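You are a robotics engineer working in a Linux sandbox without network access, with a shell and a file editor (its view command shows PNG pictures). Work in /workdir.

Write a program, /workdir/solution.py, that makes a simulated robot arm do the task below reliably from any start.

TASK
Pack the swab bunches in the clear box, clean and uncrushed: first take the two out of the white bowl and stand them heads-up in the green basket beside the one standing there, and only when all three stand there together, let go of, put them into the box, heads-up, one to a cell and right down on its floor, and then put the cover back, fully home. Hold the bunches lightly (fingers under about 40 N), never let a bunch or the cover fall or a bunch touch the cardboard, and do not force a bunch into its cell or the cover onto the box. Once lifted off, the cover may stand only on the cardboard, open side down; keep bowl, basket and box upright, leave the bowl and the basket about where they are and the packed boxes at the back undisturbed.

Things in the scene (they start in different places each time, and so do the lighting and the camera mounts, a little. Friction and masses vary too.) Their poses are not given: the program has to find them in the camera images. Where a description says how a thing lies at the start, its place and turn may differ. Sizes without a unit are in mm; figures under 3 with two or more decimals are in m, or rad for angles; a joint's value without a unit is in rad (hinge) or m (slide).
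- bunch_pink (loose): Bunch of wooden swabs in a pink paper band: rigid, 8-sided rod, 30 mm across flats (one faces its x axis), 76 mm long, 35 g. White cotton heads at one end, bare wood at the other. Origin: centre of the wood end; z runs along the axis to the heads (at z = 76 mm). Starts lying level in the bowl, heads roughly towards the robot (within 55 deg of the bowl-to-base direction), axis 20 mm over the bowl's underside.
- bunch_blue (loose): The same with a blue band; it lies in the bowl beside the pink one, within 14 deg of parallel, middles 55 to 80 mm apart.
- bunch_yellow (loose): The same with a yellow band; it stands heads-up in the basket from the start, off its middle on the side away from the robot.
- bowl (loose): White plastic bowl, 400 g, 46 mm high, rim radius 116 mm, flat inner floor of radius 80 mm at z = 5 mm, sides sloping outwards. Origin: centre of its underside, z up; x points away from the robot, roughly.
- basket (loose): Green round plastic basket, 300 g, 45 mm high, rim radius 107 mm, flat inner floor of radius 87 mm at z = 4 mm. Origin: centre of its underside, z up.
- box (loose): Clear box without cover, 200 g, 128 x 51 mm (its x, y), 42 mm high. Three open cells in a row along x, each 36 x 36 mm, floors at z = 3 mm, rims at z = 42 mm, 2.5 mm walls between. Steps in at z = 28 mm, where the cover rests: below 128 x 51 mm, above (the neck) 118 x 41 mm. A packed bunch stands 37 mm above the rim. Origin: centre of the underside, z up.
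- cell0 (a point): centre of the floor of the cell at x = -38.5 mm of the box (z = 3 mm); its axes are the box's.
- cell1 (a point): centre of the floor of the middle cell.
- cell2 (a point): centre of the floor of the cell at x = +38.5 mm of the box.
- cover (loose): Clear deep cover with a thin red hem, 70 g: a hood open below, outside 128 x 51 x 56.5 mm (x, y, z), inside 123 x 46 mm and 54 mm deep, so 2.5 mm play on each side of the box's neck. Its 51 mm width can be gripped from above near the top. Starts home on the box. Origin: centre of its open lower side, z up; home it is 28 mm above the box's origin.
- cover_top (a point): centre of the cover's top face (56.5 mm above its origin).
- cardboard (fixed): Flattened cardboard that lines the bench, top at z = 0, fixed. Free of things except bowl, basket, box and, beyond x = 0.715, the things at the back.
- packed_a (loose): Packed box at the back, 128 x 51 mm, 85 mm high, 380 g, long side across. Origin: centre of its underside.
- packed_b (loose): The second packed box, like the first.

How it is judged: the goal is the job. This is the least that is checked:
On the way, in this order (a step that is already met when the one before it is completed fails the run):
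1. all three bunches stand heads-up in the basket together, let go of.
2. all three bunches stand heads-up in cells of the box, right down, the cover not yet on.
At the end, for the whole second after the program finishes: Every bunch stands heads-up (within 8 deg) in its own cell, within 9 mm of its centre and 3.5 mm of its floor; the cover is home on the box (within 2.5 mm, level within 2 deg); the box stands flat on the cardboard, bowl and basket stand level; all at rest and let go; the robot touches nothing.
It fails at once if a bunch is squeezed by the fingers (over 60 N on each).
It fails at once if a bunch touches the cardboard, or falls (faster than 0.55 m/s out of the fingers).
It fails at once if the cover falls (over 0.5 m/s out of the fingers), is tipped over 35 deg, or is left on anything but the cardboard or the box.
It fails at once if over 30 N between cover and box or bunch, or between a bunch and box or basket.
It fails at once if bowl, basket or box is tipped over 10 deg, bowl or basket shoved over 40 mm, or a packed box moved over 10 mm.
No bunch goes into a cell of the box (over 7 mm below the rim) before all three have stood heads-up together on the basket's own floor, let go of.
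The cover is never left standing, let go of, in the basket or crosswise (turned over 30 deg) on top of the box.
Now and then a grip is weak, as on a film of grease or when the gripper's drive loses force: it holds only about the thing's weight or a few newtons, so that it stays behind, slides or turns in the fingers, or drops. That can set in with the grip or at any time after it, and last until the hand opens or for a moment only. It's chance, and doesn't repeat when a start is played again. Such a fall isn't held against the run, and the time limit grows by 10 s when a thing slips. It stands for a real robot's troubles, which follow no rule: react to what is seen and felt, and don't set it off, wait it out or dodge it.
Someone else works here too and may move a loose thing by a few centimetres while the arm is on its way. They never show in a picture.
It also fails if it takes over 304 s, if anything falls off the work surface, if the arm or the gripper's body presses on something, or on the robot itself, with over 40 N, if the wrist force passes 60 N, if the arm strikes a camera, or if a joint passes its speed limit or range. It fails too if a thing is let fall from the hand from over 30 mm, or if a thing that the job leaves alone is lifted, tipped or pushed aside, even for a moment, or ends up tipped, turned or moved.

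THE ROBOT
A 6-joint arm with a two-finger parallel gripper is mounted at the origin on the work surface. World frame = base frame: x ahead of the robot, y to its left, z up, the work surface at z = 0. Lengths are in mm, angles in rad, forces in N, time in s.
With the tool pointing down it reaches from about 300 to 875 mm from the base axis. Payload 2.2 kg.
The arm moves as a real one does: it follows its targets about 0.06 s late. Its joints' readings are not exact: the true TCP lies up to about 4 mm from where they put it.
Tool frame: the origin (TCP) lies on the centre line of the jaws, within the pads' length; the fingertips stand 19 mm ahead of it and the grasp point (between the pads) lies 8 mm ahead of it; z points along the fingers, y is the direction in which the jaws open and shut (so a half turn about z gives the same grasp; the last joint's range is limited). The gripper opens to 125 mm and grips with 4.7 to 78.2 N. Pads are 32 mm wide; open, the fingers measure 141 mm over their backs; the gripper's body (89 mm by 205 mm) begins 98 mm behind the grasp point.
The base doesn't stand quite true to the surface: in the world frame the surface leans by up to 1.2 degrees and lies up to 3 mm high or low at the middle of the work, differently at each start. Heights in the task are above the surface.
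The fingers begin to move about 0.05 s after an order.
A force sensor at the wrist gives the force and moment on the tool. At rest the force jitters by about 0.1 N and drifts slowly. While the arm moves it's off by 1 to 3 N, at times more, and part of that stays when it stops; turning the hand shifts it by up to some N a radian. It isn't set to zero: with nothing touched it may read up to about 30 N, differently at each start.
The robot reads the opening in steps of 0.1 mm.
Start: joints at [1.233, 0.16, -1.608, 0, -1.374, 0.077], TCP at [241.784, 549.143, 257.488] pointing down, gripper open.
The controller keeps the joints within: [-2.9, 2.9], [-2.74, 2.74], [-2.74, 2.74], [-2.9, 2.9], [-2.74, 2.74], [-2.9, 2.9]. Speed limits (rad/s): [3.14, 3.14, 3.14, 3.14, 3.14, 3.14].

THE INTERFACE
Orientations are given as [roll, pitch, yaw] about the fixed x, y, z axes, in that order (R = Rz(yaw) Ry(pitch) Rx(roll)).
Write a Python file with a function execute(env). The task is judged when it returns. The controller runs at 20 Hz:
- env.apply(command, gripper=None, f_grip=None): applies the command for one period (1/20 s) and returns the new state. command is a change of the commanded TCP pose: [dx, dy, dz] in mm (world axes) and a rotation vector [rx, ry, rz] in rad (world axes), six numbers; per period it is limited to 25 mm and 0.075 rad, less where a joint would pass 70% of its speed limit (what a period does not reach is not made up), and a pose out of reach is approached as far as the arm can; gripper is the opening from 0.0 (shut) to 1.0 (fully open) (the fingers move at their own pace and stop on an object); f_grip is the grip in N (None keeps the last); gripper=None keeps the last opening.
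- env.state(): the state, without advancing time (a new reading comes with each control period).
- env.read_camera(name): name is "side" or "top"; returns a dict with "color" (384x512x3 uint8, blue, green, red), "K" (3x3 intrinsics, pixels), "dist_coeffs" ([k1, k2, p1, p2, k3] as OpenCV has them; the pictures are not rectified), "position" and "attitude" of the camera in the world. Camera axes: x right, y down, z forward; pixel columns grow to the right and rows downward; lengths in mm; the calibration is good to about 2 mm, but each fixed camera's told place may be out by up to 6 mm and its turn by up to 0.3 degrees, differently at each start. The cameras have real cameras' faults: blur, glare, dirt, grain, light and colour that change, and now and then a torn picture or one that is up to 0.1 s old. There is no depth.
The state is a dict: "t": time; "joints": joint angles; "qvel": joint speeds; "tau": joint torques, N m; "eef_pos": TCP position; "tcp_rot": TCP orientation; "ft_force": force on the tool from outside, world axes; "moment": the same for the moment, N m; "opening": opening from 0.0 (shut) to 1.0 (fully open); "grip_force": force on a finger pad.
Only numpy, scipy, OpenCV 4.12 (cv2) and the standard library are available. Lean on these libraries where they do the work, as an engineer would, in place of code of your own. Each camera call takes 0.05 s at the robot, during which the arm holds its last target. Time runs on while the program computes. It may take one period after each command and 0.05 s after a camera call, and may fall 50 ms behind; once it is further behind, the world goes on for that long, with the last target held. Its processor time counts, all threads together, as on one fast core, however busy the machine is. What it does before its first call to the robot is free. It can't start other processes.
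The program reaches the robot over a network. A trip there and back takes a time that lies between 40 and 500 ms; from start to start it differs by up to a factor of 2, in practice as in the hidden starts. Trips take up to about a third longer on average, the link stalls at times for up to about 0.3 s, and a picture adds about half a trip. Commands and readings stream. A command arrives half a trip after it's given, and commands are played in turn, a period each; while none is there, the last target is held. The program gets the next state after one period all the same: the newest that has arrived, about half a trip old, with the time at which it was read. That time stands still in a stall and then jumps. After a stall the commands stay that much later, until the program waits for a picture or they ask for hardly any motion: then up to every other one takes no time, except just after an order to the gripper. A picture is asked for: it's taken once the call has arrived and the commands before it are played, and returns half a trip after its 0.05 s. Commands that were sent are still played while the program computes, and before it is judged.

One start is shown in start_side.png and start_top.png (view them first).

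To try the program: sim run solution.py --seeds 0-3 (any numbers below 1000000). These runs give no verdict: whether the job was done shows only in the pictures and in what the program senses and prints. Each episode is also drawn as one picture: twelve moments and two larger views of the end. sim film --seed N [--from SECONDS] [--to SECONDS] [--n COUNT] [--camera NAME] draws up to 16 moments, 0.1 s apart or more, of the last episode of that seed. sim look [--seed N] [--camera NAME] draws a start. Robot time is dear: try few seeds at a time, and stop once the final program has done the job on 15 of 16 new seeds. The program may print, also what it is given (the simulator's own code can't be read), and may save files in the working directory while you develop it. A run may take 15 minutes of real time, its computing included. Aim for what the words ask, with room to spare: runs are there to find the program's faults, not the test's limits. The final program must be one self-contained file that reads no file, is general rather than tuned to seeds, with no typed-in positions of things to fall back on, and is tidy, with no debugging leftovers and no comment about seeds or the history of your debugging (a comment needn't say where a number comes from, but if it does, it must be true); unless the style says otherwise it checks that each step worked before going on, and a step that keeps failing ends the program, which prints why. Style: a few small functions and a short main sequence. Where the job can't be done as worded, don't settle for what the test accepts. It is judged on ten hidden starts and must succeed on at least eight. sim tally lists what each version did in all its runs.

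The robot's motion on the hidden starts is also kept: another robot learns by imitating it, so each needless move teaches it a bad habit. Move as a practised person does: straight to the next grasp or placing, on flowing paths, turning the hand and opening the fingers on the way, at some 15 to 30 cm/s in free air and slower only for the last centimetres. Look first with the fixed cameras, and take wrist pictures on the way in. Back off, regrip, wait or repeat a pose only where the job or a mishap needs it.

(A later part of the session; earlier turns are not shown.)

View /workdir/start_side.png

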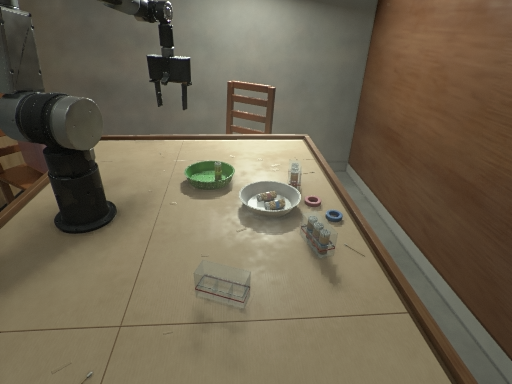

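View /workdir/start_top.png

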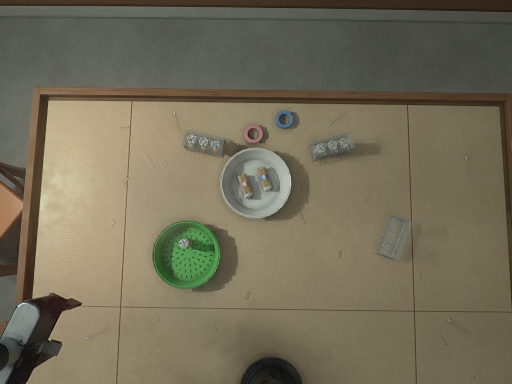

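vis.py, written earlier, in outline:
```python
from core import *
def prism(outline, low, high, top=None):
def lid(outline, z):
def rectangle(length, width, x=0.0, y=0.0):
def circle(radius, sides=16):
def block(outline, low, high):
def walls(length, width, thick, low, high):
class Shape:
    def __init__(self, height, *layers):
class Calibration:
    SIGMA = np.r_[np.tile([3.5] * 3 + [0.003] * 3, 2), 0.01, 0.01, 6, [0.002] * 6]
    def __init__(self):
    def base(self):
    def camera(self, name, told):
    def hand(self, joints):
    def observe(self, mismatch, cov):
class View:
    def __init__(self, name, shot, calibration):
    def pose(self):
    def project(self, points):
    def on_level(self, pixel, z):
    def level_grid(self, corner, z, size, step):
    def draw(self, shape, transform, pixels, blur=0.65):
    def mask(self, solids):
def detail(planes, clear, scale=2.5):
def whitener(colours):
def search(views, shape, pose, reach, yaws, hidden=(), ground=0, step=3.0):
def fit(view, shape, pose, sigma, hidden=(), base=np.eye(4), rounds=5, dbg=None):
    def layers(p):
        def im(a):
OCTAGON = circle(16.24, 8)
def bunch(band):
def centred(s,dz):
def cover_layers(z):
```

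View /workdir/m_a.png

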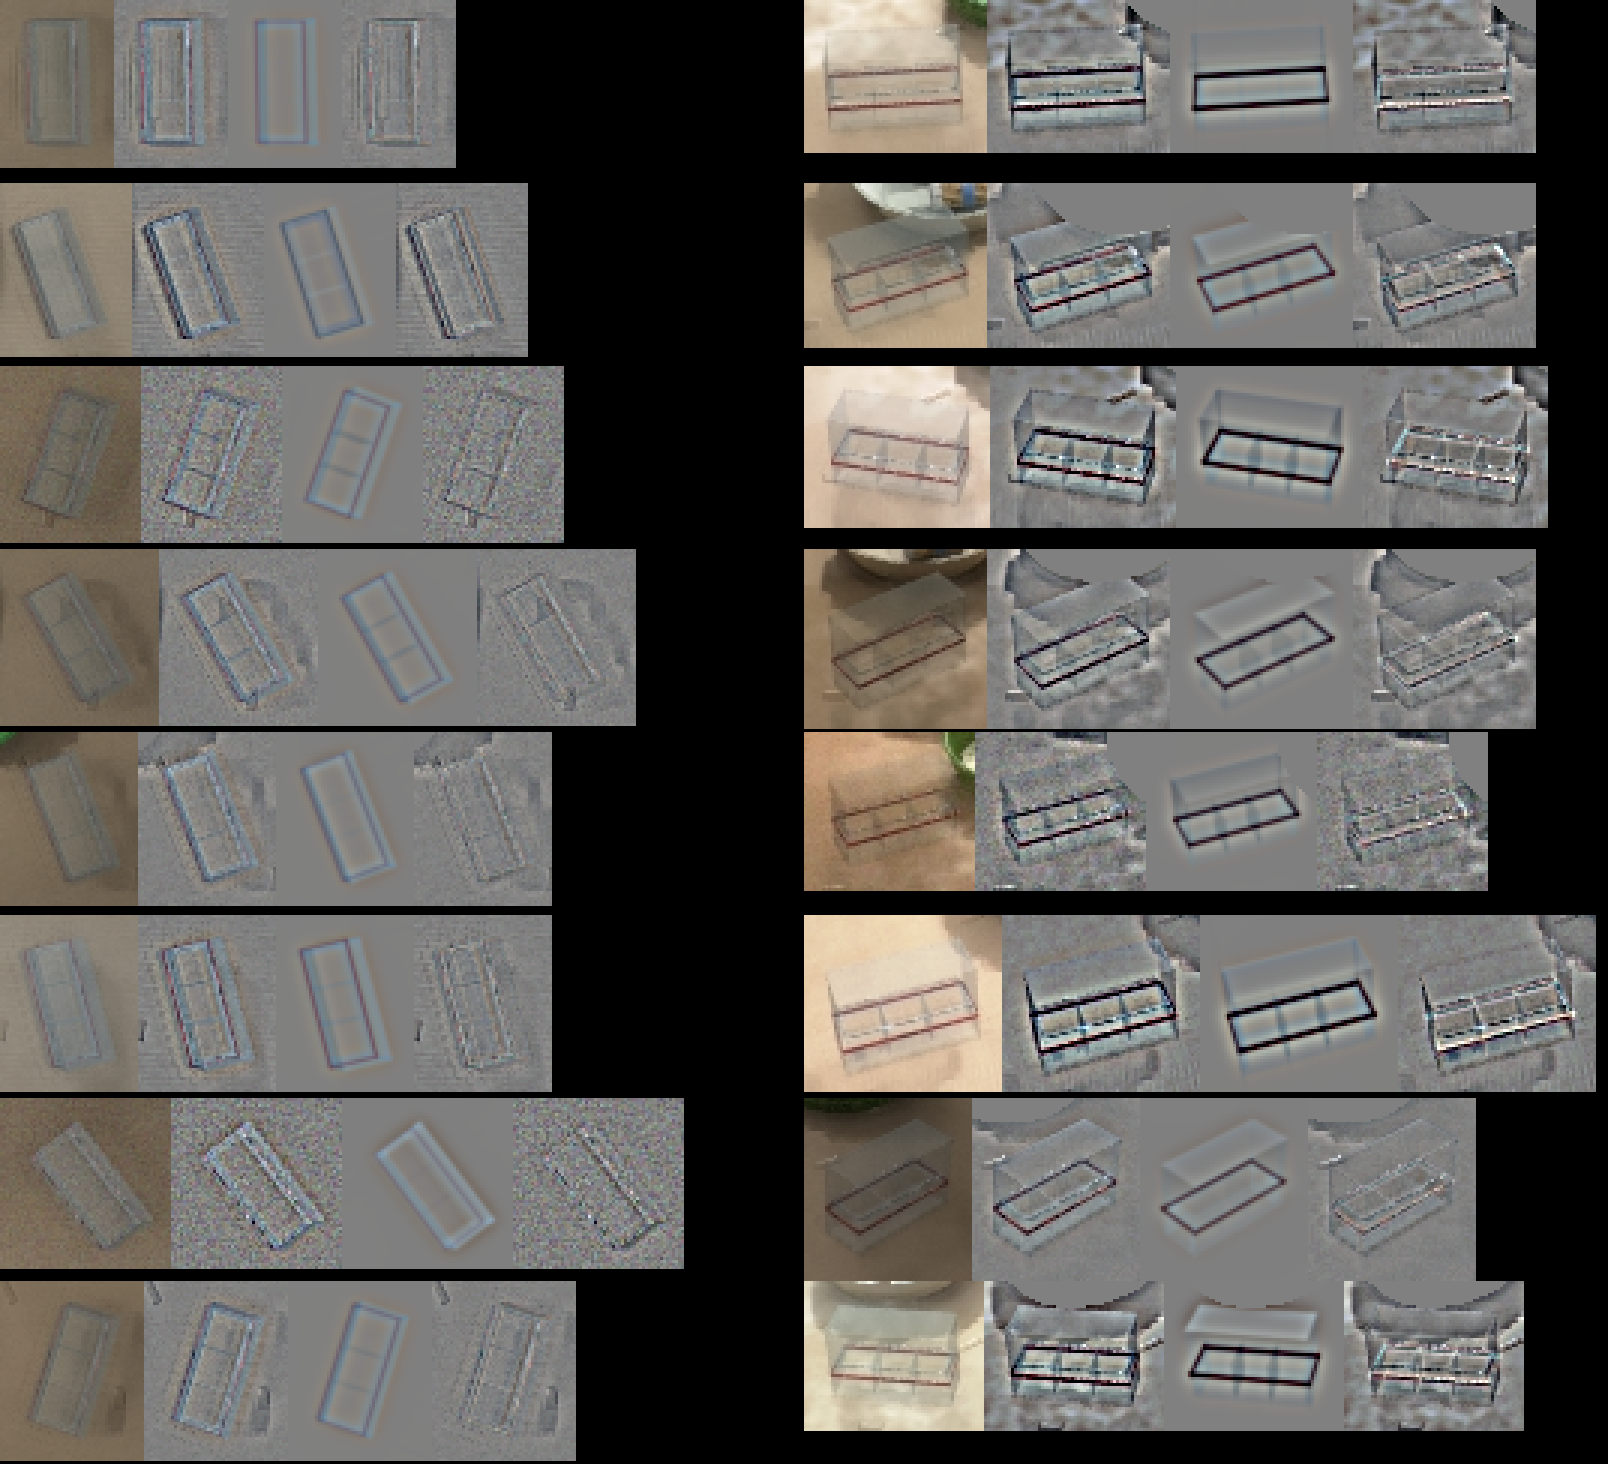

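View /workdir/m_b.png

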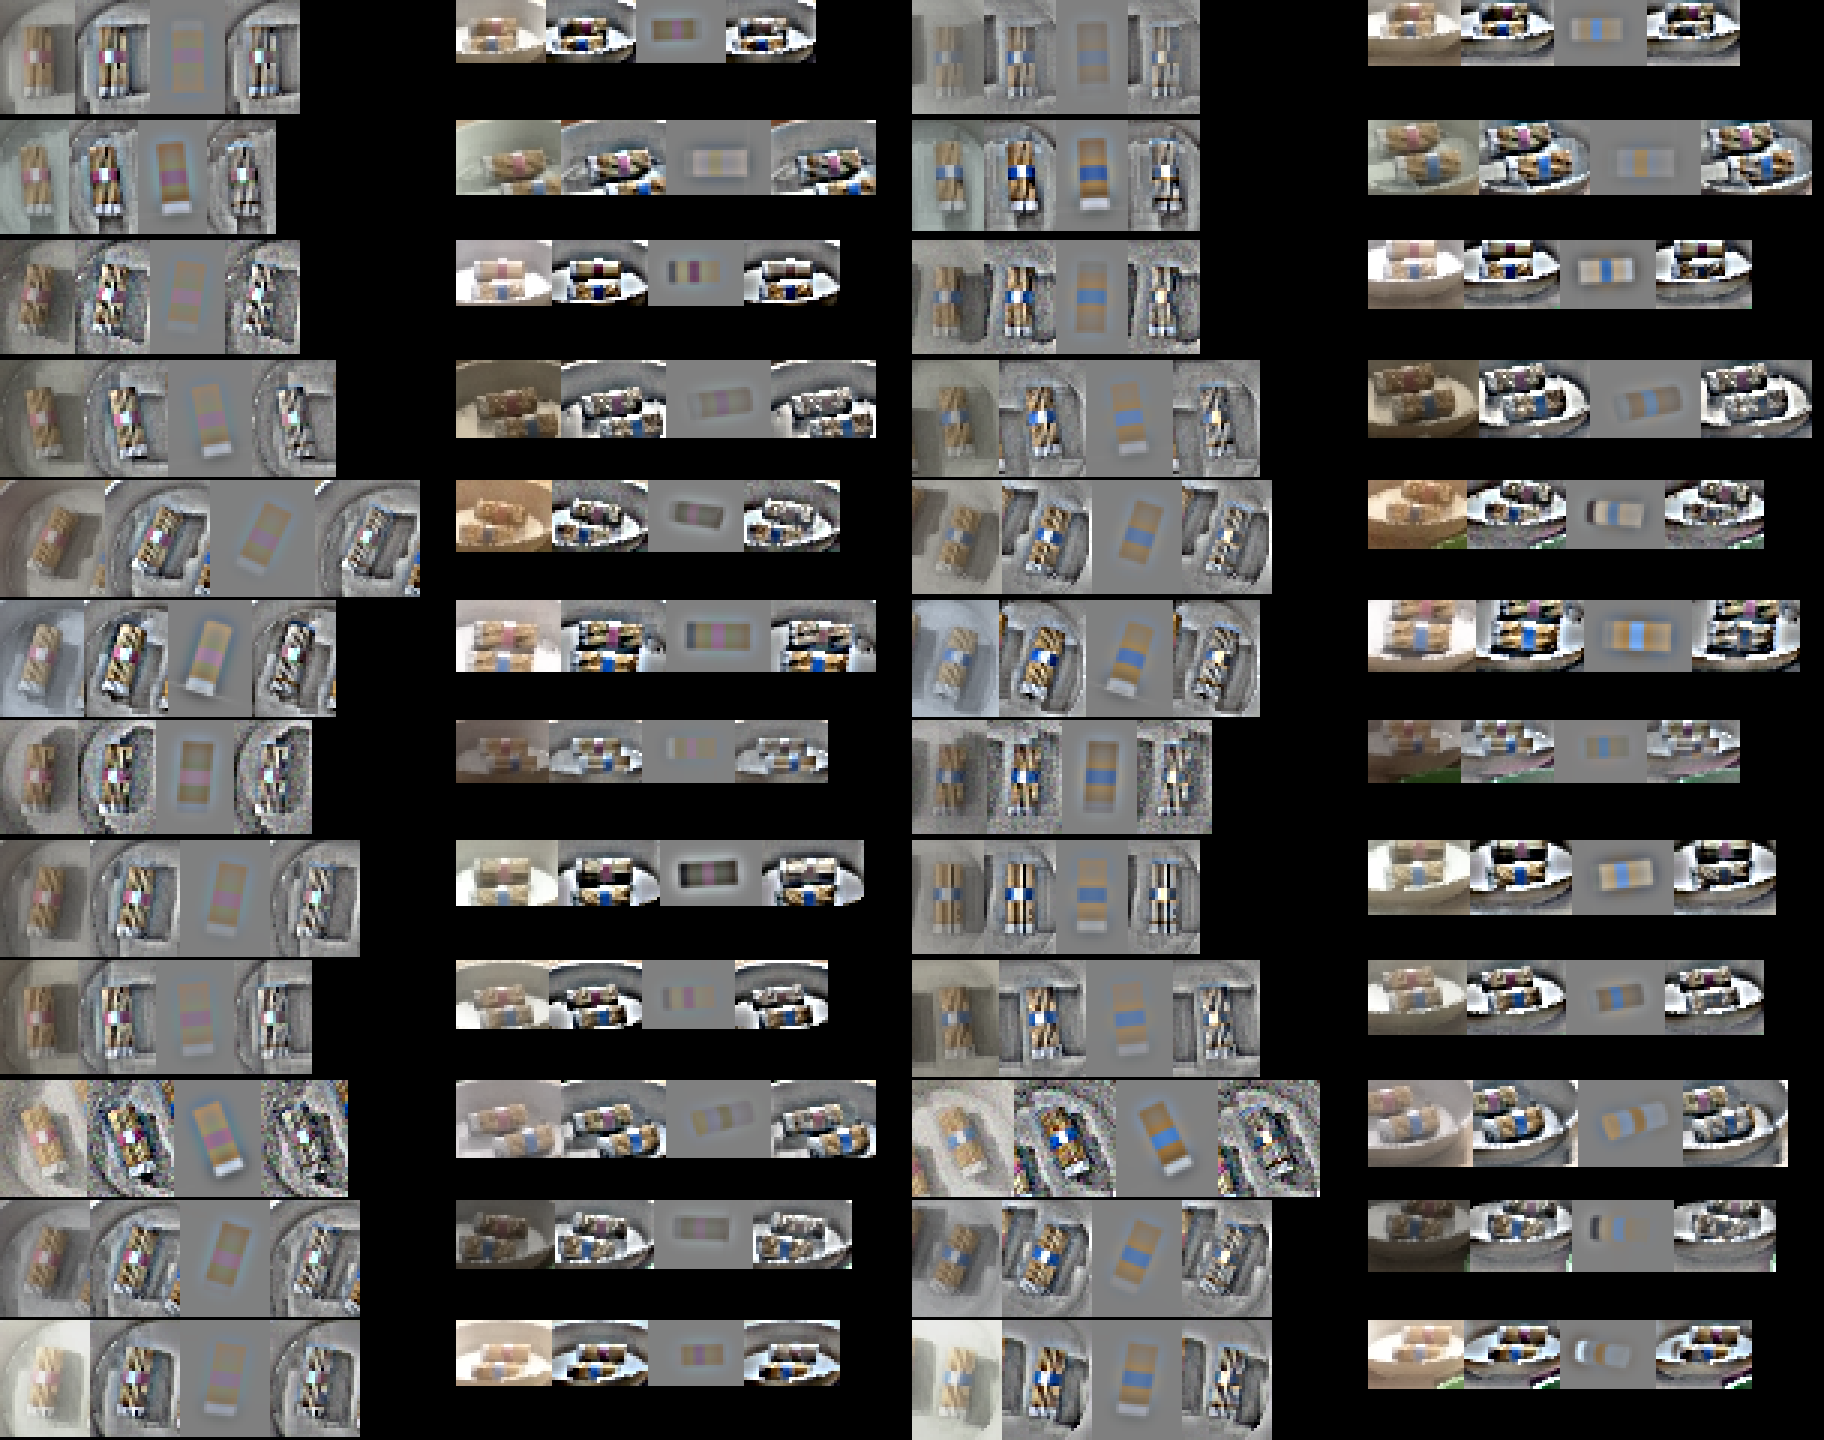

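```bash
cd /workdir; cat > mot.py <<'E'
from vis import *
class Robot:
    def __init__(self, env):
        self.env, self.calibration, self.state = env, Calibration(), env.state()
        self.target = forward(START_JOINTS)[0][0]
        self.joints = START_JOINTS
        self.pose = np.r_[0, 0, 0, START_JOINTS[0] - START_JOINTS[5], 0]
        self.opening,self.force=125,10
    def solve(self, poses):
        to_base = np.linalg.inv(self.calibration.base())
        return inverse(np.array([to_base @ placed(p) @ HAND_TO_TCP for p in poses])) - self.calibration.errors[15:]
    def here(self):
        return np.r_[self.calibration.hand(self.joints)[:3, 3], self.pose[3:]]
    def send(self, joints):
        tcp = forward(joints)[0][0]
        turn = Rotation.from_matrix(tcp[:3, :3] @ self.target[:3, :3].T).as_rotvec()
        self.state = self.env.apply(np.r_[tcp[:3, 3] - self.target[:3, 3], turn], self.opening / FULL_OPENING, self.force)
        self.target, self.joints = tcp, joints
    def hold(self,t):
        for _ in range(round(t/PERIOD)): self.send(self.joints)
    def plan(self, legs):
        poses, speeds = [self.here()], []
        for pose, speed in legs:
            count = 1 + int(np.abs((pose - poses[-1]) * [1, 1, 1, 200, 200]).max() / 15)
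            poses += list(np.linspace(poses[-1], pose, count + 1)[1:])
            speeds += [speed] * count
        poses = np.array(poses)
        joints = self.solve(poses)
        joints[0] = self.joints
        assert (np.abs(joints) < JOINT_RANGE - 0.04).all()
        steps = np.diff(poses, axis=0)
        times = np.max([np.linalg.norm(steps[:, :3], axis=1) / speeds, np.linalg.norm(steps[:, 3:], axis=1) / 1.1,
                        np.abs(np.diff(joints, axis=0)).max(1) / 1.3], axis=0)
        times = np.r_[0, np.cumsum(times + 1e-6)]
        ticks = np.arange(-3, times[-1] / PERIOD + 5) * PERIOD
        path = np.array([np.interp(ticks, times, column) for column in np.c_[joints, poses].T]).T
        window = np.hanning(11)
        return convolve1d(path, window / window.sum(), axis=0, mode="nearest")
    def move(self,*legs):
        for row in self.plan([(np.array(p,float),v) for p,v in legs]):
            self.send(row[:6]); self.pose=row[6:]
E
cat > rec.py <<'E'
import pickle,numpy as np
class Rec:
    def __init__(s,env): s.env=env; s.log=[]; s.pics=[]; s.tag=None
    def state(s): return s.env.state()
    def apply(s,c,gripper=None,f_grip=None):
        r=s.env.apply(c,gripper,f_grip); s.log.append((np.array(c),gripper,f_grip,r)); return r
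    def read_camera(s,n):
        r=s.env.read_camera(n); s.pics.append((n,r,s.env.state(),len(s.log),s.tag)); return r
E
cat > explore.py <<'E'
import sys; sys.path.insert(0,'/workdir')
from mot import *
from rec import *
np.set_printoptions(suppress=True,linewidth=200,precision=2)
def execute(env):
    env=Rec(env); r=Robot(env)
    def pic(tag):
        env.tag=tag; r.hold(.15); env.read_camera('top'); env.read_camera('side'); s=env.state(); print(tag,s['t'],r.pose,s['opening']*125,s['grip_force'],s['ft_force'],s['moment'])
    def grip(w,f=10): r.opening=w; r.force=f; r.hold(.8)
    pic('start')
    y=np.radians(-25.5); B=lambda z,x=398,yy=-328:[x,yy,z,y,0]
    a=np.radians(30); yb=np.radians(-8); P=lambda z,d=0:[466-12*np.cos(yb)-d,394-12*np.sin(yb),z,yb,-a]
    r.opening=48
    r.move((P(85),250)); pic('hover bowl')
    r.move((P(33),50)); grip(0,15); pic('grasp')
    r.move((P(130),150),([520,100,130,-1.3,np.pi/3],250)); pic('hover basket')
    r.move(([520,100,200,-1.3,np.pi/3],250),([480,-720,440,0,np.pi/3],250)); pic('close bunch')
    r.move(([520,100,200,-1.3,np.pi/3],250),([520,100,75,-1.3,np.pi/3],100))
    f0=r.state['ft_force']
    for z in np.arange(75,40,-.3):
        r.send(r.solve([[520,100,z,-1.3,np.pi/3]])[0])
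        if r.state['ft_force'][2]-f0[2]>3: break
    pic('touch'); grip(50)
    r.move(([520,100,150,-1.3,np.pi/3],150),(B(190),250),(B(130),200)); r.opening=80; r.hold(.4);pic('hover cover')
    r.move((B(72),60)); grip(0,10); pic('cover grasp')
    r.move((B(130),100)); pic('cover lifted')
    r.move((B(130),100),([480,-720,420,-.5,0],250)); pic('close cover')
    r.move((B(130,540,-380),250),(B(58,540,-380),100))
    f0=r.state['ft_force']
    for z in np.arange(58,30,-.3):
        r.send(r.solve([B(z,540,-380)])[0])
        if r.state['ft_force'][2]-f0[2]>3: break
    pic('touch'); grip(80)
    r.move((B(160,540,-380),200),([520,100,160,0,0],250)); pic('open box')
    r.move((B(120),250));pic('hover open');r.move((B(26),60)); grip(0,10)
    r.move((B(130),100),([480,-720,420,-.5,0],250)); pic('close box')
    r.move(([480,-720,420,-1.3,0],250)); pic('close box')
    r.move((B(130),250),(B(32),100),(B(26),10)); grip(80)
    pickle.dump((env.log,env.pics),open('data/ex2.pkl','wb'))
E
sim run explore.py --seeds 11; python3 - <<'E'
import pickle,cv2,numpy as np
log,pics=pickle.load(open('/workdir/data/ex2.pkl','rb'))
T=[p[1]['color'] for p in pics]
cv2.imwrite('m_a.png',np.vstack([np.hstack(T[i:i+4]) for i in(2,6,10,14)]))
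cv2.imwrite('m_b.png',np.vstack([np.hstack(T[i:i+4]) for i in(18,22,26)]))
E
```

View /workdir/m_a.png

View /workdir/m_b.png

```text
seed 11: stopped at 9.27 s: the program stopped with an error, or used up its computing time (9.27 s)
  peaks (forces smoothed over 0.04 s; joint_speed as a share of its limit): {'wrist_N': 2.54, 'joint_speed': 0.41}
  printed:
    Traceback (most recent call last):
      File "/workdir/explore.py", line 17, in execute
        r.move(([520,100,200,-1.3,np.pi/3],250),([480,-720,440,0,np.pi/3],250)); pic('close bunch')
        ~~~~~~^^^^^^^^^^^^^^^^^^^^^^^^^^^^^^^^^^^^^^^^^^^^^^^^^^^^^^^^^^^^^^^^^
      File "/workdir/mot.py", line 40, in move
        for row in self.plan([(np.array(p,float),v) for p,v in legs]):
                   ~~~~~~~~~^^^^^^^^^^^^^^^^^^^^^^^^^^^^^^^^^^^^^^^^^
      File "/workdir/mot.py", line 30, in plan
        assert (np.abs(joints) < JOINT_RANGE - 0.04).all()
               ~~~~~~~~~~~~~~~~~~~~~~~~~~~~~~~~~~~~~~~~~^^
    AssertionError
    start 0.525 [0.   0.   0.   1.16 0.  ] 125.0199936020473 0.0 [-7.36  4.78 -5.62] [-0.09 -0.04  0.09]
    hover bowl 2.9583 [454.12 395.67  85.    -0.14  -0.52] 47.954654510556615 0.0 [-7.97  4.95 -5.74] [0.04 0.74 0.04]
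    grasp 5.7917 [454.12 395.67  33.    -0.14  -0.52] 29.110684580934095 14.998846370430368 [-7.81  4.96 -5.46] [0.06 0.66 0.07]
    hover basket 9.2083 [520.   100.   130.    -1.3    1.05] 29.110684580934095 14.995650913499414 [-7.41  4.19 -5.96] [-1.33 -0.28 -0.07]
seed 11 drawn, picture: /workdir/pics/film_20_11.png
1 run
Traceback (most recent call last):
  File "<stdin>", line 2, in <module>
FileNotFoundError: [Errno 2] No such file or directory: '/workdir/data/ex2.pkl'
```

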